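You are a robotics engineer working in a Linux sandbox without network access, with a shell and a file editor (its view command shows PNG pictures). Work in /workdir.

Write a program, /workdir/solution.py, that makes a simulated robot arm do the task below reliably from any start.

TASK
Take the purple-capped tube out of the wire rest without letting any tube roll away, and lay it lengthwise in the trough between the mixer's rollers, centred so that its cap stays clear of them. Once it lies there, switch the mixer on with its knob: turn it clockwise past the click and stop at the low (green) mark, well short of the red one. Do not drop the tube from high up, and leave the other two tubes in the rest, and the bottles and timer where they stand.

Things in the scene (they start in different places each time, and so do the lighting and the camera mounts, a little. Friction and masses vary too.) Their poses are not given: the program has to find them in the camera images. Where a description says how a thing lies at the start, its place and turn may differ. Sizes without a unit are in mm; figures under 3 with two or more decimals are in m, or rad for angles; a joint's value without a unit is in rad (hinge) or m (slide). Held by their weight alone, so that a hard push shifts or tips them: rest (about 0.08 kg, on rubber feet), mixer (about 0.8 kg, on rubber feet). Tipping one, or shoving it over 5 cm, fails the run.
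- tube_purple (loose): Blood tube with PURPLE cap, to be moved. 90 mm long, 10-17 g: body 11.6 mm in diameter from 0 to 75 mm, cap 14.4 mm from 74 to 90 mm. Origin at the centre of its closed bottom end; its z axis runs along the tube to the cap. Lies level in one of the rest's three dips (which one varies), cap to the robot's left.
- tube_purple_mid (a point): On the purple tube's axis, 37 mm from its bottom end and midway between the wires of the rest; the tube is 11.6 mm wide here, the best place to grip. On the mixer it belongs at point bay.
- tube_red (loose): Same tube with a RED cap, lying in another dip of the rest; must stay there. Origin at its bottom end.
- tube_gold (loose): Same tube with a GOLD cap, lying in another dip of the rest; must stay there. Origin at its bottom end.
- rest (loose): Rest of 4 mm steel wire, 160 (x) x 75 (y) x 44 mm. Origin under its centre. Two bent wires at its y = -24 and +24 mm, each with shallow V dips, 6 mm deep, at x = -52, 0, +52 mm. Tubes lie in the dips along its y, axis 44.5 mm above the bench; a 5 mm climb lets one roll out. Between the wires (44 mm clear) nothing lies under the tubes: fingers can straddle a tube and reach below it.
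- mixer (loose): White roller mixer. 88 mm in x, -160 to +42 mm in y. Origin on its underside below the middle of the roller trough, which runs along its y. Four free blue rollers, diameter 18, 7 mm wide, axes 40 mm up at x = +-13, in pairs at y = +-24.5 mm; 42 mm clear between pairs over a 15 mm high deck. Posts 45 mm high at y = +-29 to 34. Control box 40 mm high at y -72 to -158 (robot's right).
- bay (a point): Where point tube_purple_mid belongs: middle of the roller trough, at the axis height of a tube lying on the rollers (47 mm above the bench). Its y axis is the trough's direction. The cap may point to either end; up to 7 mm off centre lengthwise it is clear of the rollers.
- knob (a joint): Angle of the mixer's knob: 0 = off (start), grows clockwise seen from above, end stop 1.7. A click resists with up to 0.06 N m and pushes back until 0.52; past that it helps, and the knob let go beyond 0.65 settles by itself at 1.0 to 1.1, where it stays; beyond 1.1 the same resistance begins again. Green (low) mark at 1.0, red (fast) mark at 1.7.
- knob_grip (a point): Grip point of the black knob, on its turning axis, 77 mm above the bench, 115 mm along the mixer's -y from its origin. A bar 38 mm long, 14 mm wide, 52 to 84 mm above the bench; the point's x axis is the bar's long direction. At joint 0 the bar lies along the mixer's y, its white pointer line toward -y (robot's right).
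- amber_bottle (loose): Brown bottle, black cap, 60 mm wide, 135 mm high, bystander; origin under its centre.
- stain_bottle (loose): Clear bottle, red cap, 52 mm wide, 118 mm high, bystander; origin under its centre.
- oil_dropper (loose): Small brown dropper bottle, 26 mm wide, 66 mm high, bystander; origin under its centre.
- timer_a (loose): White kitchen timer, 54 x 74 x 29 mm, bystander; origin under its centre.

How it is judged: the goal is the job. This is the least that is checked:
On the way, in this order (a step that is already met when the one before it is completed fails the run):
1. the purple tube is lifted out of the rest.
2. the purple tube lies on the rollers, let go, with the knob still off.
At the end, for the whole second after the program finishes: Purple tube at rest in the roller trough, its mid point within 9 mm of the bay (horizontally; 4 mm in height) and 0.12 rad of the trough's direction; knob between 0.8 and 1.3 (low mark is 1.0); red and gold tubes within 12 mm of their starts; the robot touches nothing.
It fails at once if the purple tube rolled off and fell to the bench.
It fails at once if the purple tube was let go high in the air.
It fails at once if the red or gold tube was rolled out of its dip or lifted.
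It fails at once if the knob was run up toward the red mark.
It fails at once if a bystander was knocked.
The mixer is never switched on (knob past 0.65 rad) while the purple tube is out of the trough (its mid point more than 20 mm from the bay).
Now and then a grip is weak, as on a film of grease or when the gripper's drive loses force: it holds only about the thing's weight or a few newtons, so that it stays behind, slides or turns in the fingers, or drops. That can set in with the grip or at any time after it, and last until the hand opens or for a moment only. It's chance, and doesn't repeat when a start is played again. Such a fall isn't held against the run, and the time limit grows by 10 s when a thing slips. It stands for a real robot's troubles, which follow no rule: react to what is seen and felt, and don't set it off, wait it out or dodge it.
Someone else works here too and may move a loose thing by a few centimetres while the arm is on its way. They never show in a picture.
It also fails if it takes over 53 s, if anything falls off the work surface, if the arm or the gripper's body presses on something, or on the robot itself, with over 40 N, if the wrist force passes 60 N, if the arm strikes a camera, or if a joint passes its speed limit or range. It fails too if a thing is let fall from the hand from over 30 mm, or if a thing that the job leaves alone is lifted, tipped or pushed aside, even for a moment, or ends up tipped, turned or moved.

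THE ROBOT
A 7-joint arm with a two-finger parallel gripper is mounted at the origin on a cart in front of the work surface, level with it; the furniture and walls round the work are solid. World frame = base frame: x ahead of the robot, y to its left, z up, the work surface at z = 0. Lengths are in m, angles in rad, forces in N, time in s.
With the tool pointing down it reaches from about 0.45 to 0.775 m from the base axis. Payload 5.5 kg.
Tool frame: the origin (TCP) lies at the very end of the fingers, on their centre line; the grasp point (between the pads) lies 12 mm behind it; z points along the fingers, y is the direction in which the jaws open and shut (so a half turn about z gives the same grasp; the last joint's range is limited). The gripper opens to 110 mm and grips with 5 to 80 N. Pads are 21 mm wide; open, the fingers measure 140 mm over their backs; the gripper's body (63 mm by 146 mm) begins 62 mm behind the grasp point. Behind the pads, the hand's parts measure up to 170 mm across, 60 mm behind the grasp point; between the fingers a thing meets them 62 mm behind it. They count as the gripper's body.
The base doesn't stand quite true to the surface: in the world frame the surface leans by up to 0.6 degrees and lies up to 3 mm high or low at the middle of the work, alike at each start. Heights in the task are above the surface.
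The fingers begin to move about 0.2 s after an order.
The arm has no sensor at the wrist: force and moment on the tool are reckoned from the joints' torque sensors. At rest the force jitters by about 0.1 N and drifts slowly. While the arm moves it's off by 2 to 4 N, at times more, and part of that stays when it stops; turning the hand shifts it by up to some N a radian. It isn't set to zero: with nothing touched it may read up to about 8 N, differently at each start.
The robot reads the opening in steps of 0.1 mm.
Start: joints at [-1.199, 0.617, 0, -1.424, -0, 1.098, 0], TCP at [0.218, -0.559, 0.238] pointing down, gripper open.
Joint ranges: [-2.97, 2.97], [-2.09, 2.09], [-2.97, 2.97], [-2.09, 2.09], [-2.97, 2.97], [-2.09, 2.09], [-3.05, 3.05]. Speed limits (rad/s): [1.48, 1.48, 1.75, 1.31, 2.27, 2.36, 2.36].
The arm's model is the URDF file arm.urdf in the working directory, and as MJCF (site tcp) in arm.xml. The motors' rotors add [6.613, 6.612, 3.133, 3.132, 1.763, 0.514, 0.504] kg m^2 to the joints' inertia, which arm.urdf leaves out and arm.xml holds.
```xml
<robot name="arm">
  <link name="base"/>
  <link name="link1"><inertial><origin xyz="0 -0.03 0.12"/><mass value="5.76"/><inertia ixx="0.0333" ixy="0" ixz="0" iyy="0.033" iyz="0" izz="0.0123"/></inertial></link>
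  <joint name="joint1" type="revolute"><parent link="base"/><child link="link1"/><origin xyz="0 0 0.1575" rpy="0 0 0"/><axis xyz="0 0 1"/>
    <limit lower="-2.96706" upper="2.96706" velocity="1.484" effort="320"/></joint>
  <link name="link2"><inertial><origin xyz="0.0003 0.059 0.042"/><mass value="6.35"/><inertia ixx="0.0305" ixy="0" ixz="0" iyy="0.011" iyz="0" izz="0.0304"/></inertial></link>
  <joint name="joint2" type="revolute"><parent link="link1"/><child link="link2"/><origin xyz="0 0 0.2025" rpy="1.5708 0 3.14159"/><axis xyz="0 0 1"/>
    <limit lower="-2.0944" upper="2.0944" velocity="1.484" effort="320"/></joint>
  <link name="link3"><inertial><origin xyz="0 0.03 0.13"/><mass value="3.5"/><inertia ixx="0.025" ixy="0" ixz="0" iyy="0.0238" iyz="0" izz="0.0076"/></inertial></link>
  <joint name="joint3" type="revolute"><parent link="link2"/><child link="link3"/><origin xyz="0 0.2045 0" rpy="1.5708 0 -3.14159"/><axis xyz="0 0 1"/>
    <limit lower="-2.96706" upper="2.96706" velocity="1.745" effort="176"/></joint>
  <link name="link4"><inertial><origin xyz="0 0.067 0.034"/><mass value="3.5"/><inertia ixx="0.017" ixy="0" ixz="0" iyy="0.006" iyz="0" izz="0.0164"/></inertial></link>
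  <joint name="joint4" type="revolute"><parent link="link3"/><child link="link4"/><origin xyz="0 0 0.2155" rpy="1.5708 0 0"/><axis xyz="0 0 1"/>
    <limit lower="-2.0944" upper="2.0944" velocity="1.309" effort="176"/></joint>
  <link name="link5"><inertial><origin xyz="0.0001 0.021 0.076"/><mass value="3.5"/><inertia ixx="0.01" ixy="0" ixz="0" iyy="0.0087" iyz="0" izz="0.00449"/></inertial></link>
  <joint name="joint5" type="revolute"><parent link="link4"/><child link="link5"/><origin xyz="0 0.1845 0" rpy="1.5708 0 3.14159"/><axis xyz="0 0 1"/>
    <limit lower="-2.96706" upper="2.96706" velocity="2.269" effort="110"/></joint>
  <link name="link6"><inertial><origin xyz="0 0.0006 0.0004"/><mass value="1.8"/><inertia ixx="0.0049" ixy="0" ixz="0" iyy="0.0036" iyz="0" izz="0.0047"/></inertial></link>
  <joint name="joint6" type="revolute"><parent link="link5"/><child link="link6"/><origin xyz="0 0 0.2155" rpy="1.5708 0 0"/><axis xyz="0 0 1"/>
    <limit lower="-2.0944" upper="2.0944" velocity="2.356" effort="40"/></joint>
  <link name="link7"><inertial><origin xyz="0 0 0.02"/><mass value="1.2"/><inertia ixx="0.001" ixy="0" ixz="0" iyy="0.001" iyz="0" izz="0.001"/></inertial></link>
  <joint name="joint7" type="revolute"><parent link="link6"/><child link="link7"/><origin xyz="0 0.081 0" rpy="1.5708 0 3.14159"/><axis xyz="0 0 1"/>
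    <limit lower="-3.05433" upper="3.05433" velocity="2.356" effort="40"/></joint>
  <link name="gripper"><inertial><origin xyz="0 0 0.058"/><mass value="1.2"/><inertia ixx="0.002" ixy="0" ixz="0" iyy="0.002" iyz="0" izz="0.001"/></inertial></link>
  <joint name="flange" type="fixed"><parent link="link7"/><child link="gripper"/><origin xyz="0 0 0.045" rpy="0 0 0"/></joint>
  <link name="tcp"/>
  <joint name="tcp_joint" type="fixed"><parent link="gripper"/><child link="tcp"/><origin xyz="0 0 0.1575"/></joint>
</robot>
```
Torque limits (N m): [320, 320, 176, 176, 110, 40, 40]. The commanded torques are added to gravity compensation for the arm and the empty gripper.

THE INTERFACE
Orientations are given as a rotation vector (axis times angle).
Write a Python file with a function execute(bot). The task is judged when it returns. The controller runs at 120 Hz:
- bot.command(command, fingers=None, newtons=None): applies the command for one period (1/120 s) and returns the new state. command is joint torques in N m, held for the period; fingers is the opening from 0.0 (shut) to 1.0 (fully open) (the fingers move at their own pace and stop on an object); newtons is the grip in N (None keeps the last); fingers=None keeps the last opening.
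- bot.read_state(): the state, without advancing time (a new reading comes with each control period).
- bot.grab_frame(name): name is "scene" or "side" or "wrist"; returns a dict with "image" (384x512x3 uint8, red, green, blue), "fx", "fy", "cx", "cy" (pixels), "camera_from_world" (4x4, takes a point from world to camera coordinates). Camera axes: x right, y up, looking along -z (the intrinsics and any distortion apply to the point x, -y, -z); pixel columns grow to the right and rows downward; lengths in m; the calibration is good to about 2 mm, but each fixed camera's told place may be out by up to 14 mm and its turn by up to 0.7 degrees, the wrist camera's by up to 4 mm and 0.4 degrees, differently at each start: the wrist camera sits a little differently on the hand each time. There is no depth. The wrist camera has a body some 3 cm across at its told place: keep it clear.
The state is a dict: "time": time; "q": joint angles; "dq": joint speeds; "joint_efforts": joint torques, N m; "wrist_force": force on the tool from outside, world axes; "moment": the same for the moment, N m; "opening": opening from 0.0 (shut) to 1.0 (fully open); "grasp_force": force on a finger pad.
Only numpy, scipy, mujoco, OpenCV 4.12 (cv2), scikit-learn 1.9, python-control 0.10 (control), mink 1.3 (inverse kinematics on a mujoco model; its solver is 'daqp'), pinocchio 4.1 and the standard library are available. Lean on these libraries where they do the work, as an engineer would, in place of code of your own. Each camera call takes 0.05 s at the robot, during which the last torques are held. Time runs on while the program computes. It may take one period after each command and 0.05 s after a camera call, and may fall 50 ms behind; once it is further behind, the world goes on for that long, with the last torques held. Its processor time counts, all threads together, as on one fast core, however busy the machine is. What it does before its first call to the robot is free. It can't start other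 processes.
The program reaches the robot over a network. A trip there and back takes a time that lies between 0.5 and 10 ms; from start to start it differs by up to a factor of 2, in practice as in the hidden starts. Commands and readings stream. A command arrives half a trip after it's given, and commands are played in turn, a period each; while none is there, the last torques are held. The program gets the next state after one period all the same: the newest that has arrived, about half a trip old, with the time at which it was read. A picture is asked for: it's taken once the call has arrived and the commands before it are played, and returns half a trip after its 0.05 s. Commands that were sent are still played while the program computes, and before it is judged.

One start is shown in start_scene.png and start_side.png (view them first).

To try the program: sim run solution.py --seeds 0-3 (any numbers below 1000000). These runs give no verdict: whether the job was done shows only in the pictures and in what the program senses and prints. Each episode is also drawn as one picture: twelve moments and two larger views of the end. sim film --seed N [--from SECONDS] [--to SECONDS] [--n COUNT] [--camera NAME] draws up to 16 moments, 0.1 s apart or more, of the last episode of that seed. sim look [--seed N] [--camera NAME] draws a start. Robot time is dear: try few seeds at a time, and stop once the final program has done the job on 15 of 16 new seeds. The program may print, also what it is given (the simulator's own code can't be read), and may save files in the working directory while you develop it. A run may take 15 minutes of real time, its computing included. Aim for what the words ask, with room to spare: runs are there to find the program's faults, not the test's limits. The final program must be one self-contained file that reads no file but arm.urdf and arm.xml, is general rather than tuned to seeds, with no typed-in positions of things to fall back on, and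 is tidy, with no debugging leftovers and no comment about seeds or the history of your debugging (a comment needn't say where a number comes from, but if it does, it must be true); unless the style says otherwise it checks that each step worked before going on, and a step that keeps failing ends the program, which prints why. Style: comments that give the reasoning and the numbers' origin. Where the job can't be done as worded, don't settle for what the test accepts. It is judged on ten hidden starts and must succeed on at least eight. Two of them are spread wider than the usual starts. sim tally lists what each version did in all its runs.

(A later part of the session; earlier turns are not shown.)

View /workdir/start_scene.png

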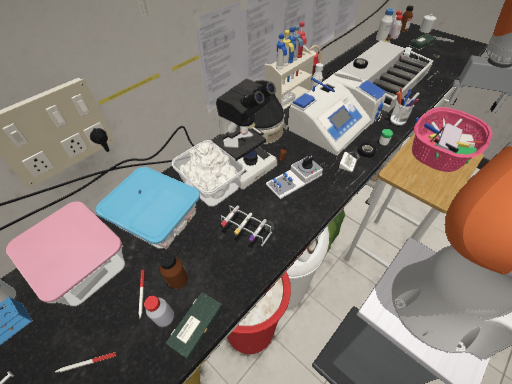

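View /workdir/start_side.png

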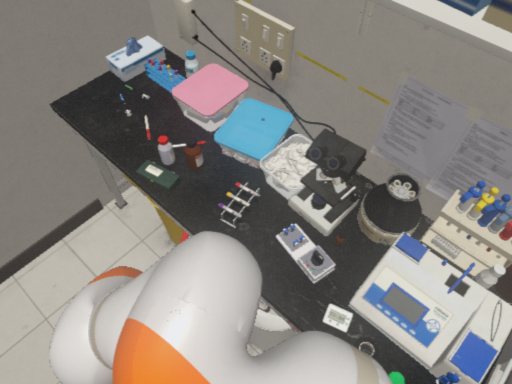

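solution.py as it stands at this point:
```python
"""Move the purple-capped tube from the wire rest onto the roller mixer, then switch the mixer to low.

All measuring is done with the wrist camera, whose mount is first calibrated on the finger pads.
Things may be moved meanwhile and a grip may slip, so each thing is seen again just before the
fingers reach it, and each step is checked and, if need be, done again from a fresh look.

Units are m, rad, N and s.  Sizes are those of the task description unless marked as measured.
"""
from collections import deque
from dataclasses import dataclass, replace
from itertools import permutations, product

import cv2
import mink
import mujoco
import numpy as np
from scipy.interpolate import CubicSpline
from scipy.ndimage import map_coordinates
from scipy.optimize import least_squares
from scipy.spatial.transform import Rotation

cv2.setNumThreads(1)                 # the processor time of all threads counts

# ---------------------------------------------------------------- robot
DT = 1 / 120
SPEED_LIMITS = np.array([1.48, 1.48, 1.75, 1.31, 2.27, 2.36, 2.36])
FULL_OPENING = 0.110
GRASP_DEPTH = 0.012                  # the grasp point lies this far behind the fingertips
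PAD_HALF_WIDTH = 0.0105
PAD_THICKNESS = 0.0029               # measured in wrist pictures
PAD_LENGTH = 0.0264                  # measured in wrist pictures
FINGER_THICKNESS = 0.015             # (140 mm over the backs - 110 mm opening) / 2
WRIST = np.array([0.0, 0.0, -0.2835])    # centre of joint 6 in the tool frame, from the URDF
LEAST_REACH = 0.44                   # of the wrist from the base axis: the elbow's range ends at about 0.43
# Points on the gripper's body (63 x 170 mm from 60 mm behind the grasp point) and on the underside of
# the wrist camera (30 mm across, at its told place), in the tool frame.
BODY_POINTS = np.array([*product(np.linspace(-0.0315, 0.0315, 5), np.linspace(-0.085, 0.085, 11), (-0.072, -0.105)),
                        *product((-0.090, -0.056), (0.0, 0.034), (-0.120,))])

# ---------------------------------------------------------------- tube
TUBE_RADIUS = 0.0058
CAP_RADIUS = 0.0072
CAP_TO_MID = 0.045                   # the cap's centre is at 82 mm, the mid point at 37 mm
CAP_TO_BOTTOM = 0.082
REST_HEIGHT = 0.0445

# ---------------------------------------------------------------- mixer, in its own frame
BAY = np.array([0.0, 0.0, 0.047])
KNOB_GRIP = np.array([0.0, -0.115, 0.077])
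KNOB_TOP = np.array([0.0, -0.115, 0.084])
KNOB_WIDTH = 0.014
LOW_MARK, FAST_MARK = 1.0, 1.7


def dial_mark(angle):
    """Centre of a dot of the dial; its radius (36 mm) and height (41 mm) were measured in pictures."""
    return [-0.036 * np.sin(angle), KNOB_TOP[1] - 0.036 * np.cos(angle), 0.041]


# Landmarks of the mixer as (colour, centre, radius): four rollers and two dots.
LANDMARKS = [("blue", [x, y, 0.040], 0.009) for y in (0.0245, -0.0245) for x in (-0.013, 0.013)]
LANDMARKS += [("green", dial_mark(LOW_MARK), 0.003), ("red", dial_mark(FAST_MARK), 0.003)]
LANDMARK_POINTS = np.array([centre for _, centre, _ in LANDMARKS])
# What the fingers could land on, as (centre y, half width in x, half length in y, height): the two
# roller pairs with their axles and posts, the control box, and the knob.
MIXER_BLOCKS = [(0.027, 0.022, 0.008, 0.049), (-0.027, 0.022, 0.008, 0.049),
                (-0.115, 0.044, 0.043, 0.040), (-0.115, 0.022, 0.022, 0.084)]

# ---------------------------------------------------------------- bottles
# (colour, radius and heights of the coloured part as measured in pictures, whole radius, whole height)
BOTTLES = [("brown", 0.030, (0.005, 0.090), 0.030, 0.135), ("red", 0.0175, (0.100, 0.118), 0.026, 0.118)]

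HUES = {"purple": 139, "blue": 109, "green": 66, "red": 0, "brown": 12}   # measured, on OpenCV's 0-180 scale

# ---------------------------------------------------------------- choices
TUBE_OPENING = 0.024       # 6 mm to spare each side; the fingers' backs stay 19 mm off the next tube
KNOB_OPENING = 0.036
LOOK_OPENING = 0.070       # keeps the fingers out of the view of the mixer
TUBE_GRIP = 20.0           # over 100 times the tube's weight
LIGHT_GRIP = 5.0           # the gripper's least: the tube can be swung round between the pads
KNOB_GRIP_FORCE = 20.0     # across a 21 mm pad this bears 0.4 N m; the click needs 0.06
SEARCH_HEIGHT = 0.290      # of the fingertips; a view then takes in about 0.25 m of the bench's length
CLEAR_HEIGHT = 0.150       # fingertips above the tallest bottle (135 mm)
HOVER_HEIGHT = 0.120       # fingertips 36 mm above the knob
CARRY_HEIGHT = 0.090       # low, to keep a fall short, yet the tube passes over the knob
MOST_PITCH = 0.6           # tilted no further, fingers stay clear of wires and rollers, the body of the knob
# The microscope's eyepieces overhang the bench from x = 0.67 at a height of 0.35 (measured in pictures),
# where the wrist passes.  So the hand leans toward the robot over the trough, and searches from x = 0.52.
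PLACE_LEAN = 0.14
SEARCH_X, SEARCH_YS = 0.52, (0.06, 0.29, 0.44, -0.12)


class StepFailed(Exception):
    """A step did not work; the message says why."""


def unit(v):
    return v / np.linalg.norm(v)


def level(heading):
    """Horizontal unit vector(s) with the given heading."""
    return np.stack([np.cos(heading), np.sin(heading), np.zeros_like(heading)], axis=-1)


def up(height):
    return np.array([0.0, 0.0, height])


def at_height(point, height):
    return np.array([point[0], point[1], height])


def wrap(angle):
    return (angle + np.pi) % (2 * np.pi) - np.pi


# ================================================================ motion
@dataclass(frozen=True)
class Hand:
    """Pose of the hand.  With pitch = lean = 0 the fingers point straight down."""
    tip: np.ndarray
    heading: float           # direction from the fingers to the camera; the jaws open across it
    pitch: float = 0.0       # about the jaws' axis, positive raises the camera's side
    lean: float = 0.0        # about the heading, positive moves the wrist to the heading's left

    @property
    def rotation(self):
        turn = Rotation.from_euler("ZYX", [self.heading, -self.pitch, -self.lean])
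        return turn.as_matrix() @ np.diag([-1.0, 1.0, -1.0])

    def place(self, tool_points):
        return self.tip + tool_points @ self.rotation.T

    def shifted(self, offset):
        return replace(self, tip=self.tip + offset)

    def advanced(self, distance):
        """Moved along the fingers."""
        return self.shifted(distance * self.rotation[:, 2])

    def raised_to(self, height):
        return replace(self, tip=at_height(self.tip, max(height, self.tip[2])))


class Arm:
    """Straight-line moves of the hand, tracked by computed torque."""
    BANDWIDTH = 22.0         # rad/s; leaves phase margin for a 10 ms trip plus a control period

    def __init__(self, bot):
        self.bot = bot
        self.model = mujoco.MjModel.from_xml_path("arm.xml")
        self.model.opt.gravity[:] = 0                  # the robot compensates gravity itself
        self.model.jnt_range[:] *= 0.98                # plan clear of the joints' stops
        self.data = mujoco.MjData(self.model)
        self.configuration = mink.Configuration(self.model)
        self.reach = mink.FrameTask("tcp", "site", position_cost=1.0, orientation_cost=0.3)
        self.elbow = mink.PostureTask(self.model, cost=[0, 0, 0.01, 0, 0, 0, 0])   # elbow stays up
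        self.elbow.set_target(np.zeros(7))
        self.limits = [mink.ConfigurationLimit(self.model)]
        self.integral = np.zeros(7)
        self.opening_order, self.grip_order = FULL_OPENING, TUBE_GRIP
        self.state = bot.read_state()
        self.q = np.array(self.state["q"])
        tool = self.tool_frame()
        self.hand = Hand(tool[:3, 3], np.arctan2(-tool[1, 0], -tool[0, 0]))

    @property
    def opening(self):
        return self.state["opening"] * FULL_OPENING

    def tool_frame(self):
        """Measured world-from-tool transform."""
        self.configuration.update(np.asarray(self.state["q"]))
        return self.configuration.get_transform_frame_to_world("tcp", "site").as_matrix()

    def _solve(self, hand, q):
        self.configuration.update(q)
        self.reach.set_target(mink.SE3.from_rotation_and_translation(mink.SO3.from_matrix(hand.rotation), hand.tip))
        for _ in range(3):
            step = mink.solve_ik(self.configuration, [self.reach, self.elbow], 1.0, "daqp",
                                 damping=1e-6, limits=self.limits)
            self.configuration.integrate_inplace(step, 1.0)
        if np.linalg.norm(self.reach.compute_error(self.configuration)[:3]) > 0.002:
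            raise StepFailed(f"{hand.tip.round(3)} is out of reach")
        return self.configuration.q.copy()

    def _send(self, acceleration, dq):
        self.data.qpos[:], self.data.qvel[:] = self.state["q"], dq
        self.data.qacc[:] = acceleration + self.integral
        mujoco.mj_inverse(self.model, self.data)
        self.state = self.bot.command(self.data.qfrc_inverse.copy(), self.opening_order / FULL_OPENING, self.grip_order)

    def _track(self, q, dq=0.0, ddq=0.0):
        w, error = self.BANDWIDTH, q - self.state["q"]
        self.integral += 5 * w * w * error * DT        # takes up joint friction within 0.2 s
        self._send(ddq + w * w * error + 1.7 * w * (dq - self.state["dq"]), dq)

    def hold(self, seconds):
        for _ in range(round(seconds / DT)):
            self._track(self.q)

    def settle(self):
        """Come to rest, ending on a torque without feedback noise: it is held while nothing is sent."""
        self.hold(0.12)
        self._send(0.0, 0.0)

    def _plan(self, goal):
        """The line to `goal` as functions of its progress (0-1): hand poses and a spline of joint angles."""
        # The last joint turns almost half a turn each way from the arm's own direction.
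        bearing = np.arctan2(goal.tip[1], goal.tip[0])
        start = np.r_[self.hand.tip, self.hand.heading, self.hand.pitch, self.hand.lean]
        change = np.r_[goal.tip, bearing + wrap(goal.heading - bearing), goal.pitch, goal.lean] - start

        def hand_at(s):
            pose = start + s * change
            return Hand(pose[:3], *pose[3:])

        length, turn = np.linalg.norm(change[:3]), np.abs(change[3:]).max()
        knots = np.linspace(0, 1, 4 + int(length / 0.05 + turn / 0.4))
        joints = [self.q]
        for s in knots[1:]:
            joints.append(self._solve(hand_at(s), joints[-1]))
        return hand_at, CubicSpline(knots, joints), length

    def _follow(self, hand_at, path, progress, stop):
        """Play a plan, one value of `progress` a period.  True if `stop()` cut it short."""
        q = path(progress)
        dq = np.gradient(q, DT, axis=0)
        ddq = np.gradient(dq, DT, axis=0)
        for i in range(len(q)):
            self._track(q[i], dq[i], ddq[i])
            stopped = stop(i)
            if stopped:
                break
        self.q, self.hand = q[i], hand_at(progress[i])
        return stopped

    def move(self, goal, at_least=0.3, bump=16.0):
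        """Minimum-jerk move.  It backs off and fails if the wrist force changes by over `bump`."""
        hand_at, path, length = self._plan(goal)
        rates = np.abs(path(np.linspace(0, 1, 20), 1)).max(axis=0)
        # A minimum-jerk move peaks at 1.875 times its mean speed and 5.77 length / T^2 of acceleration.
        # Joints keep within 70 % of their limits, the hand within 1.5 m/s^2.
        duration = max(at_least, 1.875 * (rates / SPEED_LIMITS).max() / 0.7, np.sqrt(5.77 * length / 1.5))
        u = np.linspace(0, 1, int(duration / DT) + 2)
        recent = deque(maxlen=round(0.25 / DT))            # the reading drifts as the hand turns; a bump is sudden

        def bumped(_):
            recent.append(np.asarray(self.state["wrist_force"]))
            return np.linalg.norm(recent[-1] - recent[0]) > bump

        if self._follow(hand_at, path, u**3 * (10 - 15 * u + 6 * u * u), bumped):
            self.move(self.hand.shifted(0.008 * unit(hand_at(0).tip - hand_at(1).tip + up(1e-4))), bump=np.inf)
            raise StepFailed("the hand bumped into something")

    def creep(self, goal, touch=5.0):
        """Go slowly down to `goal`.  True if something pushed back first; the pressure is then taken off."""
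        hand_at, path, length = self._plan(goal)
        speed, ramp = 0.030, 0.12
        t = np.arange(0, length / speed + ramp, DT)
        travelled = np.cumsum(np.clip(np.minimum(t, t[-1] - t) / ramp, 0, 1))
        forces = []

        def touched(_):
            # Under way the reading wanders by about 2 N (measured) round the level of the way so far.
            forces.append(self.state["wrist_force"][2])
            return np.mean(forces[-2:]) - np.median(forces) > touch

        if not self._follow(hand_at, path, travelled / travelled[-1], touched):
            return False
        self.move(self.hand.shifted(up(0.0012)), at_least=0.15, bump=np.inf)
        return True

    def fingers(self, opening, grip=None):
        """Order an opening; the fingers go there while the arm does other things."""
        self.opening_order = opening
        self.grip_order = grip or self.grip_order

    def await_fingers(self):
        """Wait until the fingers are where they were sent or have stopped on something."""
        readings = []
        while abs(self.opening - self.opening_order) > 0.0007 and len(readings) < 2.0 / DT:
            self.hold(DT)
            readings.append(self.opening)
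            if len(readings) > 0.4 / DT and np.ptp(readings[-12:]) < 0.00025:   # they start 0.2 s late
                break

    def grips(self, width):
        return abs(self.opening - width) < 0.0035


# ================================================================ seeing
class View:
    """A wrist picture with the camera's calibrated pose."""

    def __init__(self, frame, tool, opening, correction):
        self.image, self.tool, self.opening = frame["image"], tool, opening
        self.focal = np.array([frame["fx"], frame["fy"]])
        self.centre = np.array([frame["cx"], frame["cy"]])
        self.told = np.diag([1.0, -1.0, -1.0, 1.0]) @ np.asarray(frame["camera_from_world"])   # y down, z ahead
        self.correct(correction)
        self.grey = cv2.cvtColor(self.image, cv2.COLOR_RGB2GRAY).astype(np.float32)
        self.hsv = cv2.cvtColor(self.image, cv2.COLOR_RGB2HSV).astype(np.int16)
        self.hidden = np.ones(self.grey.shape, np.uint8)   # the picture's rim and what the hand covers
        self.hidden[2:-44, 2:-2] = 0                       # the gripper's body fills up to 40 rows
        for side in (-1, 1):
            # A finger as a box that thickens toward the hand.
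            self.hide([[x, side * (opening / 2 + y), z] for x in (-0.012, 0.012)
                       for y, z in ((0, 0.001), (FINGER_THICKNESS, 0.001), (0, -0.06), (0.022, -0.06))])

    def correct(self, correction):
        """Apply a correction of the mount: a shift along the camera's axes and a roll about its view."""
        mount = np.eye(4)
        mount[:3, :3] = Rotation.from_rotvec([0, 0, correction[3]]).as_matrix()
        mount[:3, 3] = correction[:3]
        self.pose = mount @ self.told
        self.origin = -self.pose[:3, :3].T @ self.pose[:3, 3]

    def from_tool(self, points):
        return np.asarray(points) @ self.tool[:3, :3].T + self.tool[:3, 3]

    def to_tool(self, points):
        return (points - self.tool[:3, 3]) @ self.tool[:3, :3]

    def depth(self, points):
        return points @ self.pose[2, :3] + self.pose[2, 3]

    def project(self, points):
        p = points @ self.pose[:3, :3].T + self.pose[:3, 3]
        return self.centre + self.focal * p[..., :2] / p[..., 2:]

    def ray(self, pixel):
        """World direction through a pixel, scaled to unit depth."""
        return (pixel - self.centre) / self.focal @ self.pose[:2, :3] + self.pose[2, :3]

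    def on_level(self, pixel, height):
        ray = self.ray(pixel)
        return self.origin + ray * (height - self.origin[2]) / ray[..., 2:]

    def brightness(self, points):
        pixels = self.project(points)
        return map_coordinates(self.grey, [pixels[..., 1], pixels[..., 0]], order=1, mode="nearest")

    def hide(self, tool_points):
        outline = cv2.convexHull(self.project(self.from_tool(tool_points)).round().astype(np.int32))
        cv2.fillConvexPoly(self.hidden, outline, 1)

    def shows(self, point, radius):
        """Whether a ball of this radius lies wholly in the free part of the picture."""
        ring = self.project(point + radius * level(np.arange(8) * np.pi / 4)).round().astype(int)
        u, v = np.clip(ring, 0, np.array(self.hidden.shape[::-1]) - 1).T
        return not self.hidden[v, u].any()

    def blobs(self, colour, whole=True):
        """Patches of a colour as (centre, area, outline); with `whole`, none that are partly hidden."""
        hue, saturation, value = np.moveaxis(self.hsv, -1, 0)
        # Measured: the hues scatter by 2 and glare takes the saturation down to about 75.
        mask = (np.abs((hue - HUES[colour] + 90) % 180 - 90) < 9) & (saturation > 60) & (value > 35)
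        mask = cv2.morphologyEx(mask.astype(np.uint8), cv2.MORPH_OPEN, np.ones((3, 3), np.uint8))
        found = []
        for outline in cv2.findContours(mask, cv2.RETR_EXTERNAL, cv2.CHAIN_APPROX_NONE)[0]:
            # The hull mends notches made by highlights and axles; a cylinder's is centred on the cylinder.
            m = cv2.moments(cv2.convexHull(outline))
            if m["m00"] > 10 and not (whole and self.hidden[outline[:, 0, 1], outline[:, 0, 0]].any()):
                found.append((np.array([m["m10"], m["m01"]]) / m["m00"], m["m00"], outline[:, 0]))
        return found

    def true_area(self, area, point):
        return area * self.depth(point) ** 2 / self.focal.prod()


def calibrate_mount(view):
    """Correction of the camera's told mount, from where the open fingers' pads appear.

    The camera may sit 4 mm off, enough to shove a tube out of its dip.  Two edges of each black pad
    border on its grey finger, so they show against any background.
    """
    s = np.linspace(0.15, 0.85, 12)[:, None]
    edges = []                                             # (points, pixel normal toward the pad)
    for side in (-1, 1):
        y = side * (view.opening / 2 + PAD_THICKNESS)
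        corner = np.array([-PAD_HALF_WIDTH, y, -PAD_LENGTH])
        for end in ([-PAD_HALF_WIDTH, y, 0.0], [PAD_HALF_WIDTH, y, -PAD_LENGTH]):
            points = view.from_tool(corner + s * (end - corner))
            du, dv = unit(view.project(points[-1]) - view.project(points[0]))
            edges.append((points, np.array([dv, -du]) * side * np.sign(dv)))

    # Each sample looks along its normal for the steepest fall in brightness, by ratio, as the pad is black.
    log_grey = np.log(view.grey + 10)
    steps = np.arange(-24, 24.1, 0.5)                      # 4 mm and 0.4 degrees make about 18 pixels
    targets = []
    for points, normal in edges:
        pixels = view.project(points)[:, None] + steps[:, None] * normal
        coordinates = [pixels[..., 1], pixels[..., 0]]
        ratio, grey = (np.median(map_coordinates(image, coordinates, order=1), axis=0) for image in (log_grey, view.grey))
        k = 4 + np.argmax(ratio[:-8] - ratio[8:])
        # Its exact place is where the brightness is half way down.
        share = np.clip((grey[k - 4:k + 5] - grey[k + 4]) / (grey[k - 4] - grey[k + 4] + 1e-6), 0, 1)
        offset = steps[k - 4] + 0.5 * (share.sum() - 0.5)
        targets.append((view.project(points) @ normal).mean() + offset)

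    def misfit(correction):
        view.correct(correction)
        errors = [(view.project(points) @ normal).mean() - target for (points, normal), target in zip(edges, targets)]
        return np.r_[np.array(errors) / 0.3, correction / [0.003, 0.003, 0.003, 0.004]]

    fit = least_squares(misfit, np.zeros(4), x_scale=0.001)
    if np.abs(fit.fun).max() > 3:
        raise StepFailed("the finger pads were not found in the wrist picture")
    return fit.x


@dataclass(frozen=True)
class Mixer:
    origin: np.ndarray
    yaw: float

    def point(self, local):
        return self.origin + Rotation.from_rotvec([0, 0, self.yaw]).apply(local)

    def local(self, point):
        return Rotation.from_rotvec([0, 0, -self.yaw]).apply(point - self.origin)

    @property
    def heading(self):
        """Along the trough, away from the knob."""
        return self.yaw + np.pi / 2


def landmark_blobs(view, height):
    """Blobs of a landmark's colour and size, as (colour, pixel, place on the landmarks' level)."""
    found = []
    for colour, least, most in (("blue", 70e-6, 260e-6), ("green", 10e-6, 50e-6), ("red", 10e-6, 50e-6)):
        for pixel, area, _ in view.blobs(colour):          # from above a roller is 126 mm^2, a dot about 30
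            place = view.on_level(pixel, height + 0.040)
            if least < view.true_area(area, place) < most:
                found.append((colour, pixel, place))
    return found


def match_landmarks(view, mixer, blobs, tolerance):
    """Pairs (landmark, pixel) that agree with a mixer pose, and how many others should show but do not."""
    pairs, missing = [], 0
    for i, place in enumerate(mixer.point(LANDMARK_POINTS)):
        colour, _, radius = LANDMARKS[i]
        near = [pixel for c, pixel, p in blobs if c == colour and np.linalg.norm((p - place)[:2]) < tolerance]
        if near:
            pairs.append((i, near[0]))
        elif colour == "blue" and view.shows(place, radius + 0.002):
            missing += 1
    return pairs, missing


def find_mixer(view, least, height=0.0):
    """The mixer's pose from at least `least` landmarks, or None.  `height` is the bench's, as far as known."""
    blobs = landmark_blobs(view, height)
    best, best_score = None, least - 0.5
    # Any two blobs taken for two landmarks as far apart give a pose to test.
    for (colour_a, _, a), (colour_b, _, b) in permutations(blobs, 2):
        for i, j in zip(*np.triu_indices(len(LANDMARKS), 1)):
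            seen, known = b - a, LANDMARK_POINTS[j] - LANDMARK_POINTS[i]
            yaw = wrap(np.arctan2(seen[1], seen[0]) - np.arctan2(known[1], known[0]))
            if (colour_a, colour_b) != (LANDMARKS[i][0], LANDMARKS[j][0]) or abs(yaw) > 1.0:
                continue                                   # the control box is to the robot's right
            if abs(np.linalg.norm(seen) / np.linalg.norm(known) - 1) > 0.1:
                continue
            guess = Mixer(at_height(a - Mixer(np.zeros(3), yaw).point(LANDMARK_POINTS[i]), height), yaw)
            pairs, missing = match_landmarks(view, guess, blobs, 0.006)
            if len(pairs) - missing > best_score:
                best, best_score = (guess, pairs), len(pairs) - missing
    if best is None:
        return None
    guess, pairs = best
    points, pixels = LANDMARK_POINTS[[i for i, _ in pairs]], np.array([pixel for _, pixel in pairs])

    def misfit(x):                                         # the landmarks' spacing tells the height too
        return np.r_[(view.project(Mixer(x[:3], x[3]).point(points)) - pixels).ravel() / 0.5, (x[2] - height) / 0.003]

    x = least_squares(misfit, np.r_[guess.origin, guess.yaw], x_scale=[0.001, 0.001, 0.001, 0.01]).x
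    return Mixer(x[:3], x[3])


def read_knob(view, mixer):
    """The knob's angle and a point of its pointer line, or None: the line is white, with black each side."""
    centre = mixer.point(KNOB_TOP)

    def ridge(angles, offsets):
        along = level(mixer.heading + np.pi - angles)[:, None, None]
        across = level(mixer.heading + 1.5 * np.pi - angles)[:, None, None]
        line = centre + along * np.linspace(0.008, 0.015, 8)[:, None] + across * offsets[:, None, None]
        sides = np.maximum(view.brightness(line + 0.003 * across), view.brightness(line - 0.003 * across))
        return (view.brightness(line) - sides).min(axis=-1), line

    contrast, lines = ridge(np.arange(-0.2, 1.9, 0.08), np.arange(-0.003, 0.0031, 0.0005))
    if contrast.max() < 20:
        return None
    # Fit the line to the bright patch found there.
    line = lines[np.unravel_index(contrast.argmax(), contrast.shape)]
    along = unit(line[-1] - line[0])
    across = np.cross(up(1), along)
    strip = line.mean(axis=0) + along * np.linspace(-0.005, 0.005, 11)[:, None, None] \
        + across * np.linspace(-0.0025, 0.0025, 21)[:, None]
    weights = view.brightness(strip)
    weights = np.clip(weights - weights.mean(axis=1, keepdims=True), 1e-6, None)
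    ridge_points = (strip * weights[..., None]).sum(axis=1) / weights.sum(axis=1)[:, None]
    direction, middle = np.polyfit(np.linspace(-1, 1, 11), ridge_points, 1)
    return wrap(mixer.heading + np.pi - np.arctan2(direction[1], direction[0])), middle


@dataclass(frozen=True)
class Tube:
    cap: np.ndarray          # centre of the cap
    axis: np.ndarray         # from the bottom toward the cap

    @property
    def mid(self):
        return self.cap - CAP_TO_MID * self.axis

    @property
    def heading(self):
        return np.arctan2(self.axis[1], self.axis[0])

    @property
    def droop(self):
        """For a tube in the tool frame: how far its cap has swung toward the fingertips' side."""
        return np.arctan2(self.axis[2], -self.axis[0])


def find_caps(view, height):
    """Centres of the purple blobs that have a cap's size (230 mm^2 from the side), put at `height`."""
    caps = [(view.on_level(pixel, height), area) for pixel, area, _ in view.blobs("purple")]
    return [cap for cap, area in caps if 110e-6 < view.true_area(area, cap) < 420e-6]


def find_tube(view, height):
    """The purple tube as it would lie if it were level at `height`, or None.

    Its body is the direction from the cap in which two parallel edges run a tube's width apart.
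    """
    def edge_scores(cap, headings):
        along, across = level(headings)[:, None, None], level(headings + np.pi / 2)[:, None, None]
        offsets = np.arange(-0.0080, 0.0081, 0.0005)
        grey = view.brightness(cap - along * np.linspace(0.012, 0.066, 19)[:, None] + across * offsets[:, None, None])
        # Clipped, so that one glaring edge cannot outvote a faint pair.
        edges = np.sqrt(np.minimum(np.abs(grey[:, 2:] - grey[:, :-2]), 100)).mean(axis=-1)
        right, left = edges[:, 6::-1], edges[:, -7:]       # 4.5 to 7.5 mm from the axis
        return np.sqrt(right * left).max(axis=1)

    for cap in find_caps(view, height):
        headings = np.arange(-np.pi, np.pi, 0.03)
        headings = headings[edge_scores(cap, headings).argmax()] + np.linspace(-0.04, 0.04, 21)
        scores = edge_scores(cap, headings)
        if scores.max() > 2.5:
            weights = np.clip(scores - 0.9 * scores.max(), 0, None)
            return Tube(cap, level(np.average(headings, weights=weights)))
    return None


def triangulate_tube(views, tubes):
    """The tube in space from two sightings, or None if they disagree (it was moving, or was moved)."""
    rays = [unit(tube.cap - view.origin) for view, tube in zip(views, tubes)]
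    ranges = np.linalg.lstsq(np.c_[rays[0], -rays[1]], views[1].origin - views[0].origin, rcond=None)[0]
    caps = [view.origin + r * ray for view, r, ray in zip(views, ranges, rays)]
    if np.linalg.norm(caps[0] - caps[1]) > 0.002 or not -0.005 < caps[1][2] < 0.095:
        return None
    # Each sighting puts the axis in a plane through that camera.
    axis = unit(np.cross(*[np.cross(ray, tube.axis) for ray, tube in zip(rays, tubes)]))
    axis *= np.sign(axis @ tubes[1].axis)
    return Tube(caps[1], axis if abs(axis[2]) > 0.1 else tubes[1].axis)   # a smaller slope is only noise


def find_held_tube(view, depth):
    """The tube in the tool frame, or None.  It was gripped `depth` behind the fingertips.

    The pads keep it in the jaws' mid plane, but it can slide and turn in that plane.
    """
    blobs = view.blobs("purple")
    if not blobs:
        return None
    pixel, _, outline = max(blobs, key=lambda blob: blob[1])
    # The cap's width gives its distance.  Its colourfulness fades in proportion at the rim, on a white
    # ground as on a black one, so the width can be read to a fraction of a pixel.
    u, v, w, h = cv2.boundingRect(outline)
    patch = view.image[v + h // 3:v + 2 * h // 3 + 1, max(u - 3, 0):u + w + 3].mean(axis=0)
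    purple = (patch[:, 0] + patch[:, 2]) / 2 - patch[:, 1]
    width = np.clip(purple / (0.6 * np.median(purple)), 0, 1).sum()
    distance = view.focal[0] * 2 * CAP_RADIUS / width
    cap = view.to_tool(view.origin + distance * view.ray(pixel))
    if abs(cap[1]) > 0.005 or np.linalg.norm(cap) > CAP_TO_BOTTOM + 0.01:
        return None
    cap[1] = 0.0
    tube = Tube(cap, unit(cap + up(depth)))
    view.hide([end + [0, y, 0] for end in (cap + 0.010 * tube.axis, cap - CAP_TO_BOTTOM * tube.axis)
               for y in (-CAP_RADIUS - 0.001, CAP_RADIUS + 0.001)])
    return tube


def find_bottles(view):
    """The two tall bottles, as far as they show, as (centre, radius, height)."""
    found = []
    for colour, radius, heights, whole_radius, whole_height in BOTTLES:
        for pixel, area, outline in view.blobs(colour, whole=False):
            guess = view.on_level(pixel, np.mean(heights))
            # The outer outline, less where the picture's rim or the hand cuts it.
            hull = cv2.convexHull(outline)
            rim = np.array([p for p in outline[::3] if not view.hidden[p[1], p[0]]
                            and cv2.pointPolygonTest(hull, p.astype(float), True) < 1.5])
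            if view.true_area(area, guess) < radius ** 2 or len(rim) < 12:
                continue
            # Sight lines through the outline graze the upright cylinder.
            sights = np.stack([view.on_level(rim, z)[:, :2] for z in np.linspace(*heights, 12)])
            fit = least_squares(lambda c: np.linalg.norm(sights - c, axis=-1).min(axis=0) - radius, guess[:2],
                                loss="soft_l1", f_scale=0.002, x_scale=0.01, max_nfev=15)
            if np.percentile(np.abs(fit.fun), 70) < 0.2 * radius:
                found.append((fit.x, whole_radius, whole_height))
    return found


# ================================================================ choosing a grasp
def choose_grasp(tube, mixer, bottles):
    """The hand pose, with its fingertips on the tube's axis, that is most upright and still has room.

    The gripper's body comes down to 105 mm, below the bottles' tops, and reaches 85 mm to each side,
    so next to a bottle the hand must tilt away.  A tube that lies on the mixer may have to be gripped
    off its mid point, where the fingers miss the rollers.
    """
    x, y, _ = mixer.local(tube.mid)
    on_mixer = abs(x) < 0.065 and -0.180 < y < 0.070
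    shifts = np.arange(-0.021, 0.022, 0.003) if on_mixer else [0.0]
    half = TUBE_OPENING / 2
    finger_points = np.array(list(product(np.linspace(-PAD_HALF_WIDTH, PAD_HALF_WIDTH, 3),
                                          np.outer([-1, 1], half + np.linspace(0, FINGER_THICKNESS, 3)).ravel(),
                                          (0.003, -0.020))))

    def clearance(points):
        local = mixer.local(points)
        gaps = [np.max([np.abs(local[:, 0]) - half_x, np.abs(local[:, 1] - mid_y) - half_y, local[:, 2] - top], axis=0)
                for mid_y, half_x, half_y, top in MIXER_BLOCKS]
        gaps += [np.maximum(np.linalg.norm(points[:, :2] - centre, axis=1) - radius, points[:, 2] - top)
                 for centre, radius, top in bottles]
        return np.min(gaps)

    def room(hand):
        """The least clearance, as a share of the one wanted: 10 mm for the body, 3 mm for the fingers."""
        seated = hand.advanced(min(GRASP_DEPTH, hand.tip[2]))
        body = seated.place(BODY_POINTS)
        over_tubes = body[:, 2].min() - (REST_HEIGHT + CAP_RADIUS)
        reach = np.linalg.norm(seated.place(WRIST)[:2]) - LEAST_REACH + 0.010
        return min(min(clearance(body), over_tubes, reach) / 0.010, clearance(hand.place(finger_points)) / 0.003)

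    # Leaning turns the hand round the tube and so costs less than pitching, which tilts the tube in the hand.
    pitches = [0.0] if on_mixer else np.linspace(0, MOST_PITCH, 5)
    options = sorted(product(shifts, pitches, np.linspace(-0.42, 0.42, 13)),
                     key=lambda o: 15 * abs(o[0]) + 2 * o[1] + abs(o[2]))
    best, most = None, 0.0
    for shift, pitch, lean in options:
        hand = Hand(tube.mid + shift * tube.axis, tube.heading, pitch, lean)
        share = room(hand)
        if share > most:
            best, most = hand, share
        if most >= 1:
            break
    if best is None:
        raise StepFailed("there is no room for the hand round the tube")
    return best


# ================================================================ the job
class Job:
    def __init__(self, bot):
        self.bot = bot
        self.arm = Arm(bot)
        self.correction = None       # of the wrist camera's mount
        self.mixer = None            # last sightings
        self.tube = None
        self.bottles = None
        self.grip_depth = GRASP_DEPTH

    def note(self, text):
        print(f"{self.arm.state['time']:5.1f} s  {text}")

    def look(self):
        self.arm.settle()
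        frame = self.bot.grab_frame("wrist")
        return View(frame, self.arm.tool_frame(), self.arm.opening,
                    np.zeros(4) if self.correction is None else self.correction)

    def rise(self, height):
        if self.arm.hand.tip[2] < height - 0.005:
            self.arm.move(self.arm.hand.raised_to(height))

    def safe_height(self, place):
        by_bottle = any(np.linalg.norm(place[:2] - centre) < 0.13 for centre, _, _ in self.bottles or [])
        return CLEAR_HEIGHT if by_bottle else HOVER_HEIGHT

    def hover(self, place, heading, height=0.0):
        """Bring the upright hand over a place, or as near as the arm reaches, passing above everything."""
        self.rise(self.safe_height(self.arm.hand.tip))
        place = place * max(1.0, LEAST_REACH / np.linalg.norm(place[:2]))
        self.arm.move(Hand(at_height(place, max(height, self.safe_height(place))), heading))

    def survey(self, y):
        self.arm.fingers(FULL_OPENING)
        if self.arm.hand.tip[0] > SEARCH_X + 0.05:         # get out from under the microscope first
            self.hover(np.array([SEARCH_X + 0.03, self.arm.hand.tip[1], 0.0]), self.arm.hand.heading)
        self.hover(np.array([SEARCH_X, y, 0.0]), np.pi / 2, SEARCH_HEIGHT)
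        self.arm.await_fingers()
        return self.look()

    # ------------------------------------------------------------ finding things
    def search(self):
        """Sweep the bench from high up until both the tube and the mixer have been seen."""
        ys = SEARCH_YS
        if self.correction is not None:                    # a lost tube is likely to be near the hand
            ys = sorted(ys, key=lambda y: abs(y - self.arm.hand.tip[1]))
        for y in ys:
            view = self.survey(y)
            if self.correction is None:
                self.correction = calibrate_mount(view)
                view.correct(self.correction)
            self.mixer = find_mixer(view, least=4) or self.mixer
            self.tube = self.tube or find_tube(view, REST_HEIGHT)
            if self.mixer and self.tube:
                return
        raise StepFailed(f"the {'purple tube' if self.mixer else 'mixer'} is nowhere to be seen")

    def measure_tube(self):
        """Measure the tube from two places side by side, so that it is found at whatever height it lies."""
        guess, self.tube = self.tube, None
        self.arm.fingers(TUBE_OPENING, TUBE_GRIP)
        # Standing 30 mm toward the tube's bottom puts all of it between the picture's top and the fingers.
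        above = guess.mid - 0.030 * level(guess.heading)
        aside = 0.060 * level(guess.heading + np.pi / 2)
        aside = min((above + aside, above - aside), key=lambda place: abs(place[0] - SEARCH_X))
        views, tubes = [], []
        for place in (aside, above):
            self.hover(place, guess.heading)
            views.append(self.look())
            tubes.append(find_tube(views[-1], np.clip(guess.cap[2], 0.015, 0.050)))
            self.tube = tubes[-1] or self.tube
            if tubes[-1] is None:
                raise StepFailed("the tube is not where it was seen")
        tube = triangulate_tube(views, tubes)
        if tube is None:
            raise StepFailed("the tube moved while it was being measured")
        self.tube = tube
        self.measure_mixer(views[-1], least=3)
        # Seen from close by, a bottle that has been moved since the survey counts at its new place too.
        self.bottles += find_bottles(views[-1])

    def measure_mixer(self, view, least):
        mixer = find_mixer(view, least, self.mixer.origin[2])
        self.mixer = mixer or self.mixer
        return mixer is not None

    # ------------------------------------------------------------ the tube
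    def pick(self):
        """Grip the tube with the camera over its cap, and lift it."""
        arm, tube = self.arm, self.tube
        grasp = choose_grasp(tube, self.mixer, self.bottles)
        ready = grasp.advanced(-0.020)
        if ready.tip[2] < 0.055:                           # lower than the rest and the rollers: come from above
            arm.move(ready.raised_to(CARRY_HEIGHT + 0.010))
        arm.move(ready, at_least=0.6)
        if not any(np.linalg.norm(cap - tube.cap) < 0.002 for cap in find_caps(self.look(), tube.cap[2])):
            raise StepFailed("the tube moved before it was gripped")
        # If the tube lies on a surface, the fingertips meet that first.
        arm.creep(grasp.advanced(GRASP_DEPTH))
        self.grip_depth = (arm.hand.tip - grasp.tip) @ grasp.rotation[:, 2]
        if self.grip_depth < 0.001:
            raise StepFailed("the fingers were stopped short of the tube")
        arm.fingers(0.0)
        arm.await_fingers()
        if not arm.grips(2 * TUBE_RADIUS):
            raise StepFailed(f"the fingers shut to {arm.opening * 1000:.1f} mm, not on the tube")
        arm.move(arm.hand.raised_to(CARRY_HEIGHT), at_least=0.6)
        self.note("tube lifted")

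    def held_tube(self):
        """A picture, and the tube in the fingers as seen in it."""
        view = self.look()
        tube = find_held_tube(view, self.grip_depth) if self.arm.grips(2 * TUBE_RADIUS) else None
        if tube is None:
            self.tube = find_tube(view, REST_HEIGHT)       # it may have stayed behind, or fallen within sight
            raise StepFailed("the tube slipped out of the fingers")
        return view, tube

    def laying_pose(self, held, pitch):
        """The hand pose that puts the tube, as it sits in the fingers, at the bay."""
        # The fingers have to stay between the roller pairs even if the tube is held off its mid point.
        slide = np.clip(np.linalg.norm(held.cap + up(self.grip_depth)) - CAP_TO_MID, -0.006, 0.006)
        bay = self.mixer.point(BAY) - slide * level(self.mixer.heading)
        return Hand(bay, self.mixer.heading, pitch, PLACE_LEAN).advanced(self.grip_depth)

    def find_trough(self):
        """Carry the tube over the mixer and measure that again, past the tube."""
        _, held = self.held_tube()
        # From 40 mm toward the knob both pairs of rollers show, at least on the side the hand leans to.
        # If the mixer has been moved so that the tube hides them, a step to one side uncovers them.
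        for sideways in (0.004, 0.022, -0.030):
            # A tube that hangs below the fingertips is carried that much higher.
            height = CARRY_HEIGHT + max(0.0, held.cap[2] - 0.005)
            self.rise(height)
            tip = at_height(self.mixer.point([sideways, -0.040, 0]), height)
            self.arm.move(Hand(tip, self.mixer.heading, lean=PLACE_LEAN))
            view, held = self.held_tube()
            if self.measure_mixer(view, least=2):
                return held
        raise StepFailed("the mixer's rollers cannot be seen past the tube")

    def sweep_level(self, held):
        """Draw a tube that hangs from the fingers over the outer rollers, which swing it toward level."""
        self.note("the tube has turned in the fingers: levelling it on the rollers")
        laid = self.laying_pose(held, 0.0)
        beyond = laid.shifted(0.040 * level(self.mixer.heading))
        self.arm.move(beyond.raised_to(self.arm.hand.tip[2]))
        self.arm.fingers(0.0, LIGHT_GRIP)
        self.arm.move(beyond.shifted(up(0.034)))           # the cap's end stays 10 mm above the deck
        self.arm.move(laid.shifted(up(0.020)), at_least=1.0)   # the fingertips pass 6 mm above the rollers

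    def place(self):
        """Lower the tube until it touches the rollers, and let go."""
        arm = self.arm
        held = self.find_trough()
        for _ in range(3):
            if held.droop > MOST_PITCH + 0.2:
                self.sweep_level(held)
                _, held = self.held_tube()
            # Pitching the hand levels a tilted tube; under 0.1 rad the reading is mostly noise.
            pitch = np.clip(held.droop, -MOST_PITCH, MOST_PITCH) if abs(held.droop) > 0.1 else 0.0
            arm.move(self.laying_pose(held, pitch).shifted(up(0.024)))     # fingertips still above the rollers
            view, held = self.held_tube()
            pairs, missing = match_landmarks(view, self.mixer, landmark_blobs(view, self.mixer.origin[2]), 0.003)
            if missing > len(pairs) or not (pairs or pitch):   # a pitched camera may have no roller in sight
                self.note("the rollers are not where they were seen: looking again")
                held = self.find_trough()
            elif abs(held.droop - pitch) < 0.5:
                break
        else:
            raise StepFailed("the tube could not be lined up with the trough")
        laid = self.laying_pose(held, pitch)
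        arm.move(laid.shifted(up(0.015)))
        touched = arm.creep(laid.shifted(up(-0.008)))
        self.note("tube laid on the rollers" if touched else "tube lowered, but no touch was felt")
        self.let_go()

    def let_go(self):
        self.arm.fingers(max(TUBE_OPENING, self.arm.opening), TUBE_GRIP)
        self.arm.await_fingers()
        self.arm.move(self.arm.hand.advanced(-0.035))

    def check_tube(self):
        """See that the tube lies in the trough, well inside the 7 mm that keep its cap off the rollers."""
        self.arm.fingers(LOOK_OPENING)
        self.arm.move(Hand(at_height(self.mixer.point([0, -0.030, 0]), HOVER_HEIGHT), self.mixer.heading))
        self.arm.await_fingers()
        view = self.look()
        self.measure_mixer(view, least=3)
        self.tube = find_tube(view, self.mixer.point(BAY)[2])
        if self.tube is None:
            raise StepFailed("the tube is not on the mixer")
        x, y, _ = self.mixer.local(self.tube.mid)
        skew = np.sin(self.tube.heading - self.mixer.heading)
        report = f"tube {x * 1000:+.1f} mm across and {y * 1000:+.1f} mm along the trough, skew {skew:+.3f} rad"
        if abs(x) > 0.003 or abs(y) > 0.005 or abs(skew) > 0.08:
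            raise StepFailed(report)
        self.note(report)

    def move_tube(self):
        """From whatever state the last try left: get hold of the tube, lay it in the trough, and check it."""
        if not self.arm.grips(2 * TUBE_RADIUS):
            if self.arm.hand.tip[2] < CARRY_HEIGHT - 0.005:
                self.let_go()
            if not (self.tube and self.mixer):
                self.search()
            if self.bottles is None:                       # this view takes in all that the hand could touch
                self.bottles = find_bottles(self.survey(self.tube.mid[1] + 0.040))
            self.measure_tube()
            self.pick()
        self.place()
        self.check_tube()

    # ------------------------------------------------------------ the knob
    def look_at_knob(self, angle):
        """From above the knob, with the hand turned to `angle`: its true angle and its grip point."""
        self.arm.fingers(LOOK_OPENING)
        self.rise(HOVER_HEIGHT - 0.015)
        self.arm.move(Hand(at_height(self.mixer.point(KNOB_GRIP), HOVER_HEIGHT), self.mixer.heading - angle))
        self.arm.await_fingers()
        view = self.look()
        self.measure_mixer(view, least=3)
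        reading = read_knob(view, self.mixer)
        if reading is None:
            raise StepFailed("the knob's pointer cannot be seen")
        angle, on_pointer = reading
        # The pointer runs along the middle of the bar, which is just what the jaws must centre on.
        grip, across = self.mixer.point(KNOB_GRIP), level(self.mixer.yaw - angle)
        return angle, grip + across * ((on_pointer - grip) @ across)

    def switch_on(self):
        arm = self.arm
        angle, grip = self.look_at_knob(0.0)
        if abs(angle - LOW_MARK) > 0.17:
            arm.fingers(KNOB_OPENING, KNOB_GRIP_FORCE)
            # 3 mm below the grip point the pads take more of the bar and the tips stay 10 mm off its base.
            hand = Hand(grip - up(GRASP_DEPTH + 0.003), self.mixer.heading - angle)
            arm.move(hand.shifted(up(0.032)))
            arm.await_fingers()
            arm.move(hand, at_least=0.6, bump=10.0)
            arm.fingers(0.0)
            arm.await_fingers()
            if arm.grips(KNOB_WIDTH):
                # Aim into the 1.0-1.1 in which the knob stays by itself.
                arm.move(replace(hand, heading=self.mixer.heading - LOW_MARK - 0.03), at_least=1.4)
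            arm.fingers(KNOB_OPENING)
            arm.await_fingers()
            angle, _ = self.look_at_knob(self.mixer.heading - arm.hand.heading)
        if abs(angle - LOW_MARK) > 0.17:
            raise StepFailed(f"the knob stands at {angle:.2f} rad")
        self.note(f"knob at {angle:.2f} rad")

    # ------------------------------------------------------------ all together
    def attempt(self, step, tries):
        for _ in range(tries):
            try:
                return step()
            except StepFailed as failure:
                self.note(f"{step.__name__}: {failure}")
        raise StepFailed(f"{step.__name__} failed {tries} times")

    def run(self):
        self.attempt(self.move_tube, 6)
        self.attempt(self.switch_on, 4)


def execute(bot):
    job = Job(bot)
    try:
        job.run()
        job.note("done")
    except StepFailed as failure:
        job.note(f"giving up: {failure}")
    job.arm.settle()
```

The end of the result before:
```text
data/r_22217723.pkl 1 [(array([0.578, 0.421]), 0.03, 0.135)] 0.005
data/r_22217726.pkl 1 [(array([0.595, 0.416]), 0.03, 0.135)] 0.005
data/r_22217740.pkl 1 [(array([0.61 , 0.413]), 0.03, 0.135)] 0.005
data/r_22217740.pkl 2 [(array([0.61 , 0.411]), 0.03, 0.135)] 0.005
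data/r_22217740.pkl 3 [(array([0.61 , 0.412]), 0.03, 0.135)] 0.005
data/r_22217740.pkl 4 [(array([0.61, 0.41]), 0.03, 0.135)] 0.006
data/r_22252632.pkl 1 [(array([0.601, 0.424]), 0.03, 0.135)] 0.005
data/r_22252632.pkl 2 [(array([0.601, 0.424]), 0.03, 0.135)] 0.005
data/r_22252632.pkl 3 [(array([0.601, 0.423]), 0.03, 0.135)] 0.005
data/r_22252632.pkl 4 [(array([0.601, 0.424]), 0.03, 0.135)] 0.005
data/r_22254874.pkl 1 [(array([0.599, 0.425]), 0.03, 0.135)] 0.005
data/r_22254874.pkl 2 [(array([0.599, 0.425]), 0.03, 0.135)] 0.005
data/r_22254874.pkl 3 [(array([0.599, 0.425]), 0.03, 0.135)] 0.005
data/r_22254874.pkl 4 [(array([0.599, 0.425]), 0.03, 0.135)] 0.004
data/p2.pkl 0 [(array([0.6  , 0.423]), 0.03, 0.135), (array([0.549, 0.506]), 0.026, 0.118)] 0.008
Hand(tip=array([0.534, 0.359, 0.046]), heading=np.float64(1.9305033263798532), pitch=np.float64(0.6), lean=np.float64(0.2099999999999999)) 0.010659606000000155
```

```bash
cd /workdir; python - <<'E'
s=open('solution.py').read()
a=s.index("    def sweep_level");b=s.index("    def let_go")
s=s[:a]+'''    def sweep_level(self, held):
        """Draw a tube that hangs from the fingers over the outer rollers, which swing it toward level."""
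        self.note("the tube has turned in the fingers: levelling it on the rollers")
        laid = self.laying_pose(held, 0.0)
        # With the grip 34 mm above the bay the cap hangs clear of the deck.  It goes down just outside the
        # rollers (which end at 28 mm, plus the cap's radius).
        start = laid.shifted((0.036 - 0.034 / np.tan(min(held.droop, 2.0))) * level(self.mixer.heading) + up(0.034))
        self.rise(HOVER_HEIGHT)
        self.arm.fingers(0.0, LIGHT_GRIP)
        self.arm.move(start.raised_to(HOVER_HEIGHT))
        self.arm.move(start, at_least=0.6)
        self.arm.move(laid.shifted(up(0.020)), at_least=1.0)   # the fingertips pass 6 mm above the rollers
        return laid

    def line_up(self):
        """Bring the tube just above the trough.  Gives the pose that lays it down, and whether it is level."""
        held = self.find_trough()
        for _ in range(3):
            if held.droop > MOST_PITCH + 0.2:
                return self.sweep_level(held), False
            # Pitching the hand levels a tilted tube; under 0.1 rad the reading is mostly noise.
            pitch = np.clip(held.droop, -MOST_PITCH, MOST_PITCH) if abs(held.droop) > 0.1 else 0.0
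            self.arm.move(self.laying_pose(held, pitch).shifted(up(0.024)))    # fingertips still above the rollers
            view, held = self.held_tube()
            pairs, missing = match_landmarks(view, self.mixer, landmark_blobs(view, self.mixer.origin[2]), 0.003)
            if missing > len(pairs) or not (pairs or pitch):   # a pitched camera may have no roller in sight
                self.note("the rollers are not where they were seen: looking again")
                held = self.find_trough()
            elif held.droop - pitch < MOST_PITCH + 0.2:        # else it has swung down past the rollers
                return self.laying_pose(held, pitch), abs(held.droop - pitch) < 0.15
        raise StepFailed("the tube could not be lined up with the trough")

    def place(self):
        """Lower the tube until it touches the rollers, and let go."""
        laid, is_level = self.line_up()
        if is_level:
            self.arm.move(laid.shifted(up(0.015)))
            touched = self.arm.creep(laid.shifted(up(-0.008)))
        else:                                              # the rollers swing it level, which takes some N
            self.arm.fingers(0.0, LIGHT_GRIP)
            touched = self.arm.creep(laid.shifted(up(-0.003)), touch=9.0)
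        self.note("tube laid on the rollers" if touched else "tube lowered to the rollers' height, no touch felt")
        self.let_go()

'''+s[b:]
open('solution.py','w').write(s)
E
cat solution.py tail.py > dev.py; sim run dev.py --seeds 5,7,8,9
```

```text
seed 5: ran (24.45 s)
  peaks (forces smoothed over 0.04 s; joint_speed as a share of its limit): {'wrist_N': 3.97, 'joint_speed': 0.64}
  printed:
    tag 22577150
       tube [0.5179 0.4013 0.046 ] [-0.352  0.936  0.   ] mixer [ 0.5471 -0.0714 -0.0022] 0.099 cal [ 0.2 -3.6  0.8  1.4]
       bottles [[0.61, 0.411], [0.559, 0.521], [0.61, 0.412]]
     11.5 s  tube lifted
       pitch/lean 0.60 0.21
       held [-38.1   0.   13. ] droop 0.58 depth 12.0 F 19.9
       held [-38.1   0.   14.2] droop 0.60 depth 12.0 F 3.1
       held [-38.1   0.   13.3] droop 0.59 depth 12.0 F 3.1
     16.1 s  tube laid on the rollers
     18.0 s  tube -0.4 mm across and -0.3 mm along the trough, skew -0.003 rad
     22.9 s  knob at 1.04 rad
     22.9 s  done
seed 7: ran (26.93 s)
  peaks (forces smoothed over 0.04 s; joint_speed as a share of its limit): {'wrist_N': 8.73, 'joint_speed': 0.69}
  printed:
    tag 22577187
       tube [0.4682 0.2087 0.0445] [0.296 0.955 0.   ] mixer [ 0.578  -0.1154 -0.0006] 0.179 cal [-2.  -0.  -1.  -2.8]
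       bottles []
     15.5 s  tube lifted
       pitch/lean 0.00 -0.00
       held [-45.3   0.  -14.1] droop -0.05 depth 12.0 F 20.0
       held [-45.    0.  -12.7] droop -0.02 depth 12.0 F 20.0
       held [-45.1   0.  -13. ] droop -0.02 depth 12.0 F 20.0
     19.1 s  tube laid on the rollers
     20.5 s  tube -0.3 mm across and -0.4 mm along the trough, skew +0.001 rad
     25.4 s  knob at 1.03 rad
     25.4 s  done
seed 8: ran (20.81 s)
  peaks (forces smoothed over 0.04 s; joint_speed as a share of its limit): {'wrist_N': 5.2, 'joint_speed': 0.69}; upsets: ['mixer was moved 16 mm at 10.5 s']
  printed:
    tag 22577162
       tube [0.4239 0.2668 0.0455] [-0.09   0.996  0.   ] mixer [ 0.4795 -0.01   -0.0013] 0.056 cal [-2.1  0.9 -0.8  1.9]
       bottles []
      9.9 s  tube lifted
       pitch/lean 0.00 -0.00
       held [-44.8   0.  -12.8] droop -0.02 depth 12.0 F 20.0
       held [-44.9   0.  -13.5] droop -0.03 depth 12.0 F 20.0
       held [-44.5   0.  -10.1] droop 0.04 depth 12.0 F 1.5
     13.0 s  tube laid on the rollers
     14.3 s  tube -0.1 mm across and -0.3 mm along the trough, skew +0.004 rad
     19.3 s  knob at 1.04 rad
     19.3 s  done
seed 9: ran (22.03 s)
  peaks (forces smoothed over 0.04 s; joint_speed as a share of its limit): {'wrist_N': 6.86, 'joint_speed': 0.64}; upsets: ['mixer was moved 22 mm at 11.2 s']
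  printed:
    tag 22577209
       tube [0.6125 0.3091 0.0456] [-0.227  0.974  0.   ] mixer [ 0.5475 -0.0887 -0.0009] 0.124 cal [ 0.8 -0.2 -1.1 -0.9]
       bottles [[0.599, 0.404]]
      9.9 s  tube lifted
       pitch/lean 0.00 -0.00
       held [-44.5   0.  -13.3] droop -0.03 depth 12.0 F 20.0
       held [-43.6   0.  -10.8] droop 0.03 depth 12.0 F 20.0
       held [-44.    0.  -11.3] droop 0.02 depth 12.0 F 20.0
     14.2 s  tube laid on the rollers
     15.6 s  tube -0.2 mm across and +0.9 mm along the trough, skew +0.001 rad
     20.5 s  knob at 1.04 rad
     20.5 s  done
seed 5 drawn, picture: /workdir/pics/film_16_5.png
seed 7 drawn, picture: /workdir/pics/film_16_7.png
seed 8 drawn, picture: /workdir/pics/film_16_8.png
seed 9 drawn, picture: /workdir/pics/film_16_9.png
4 run
```

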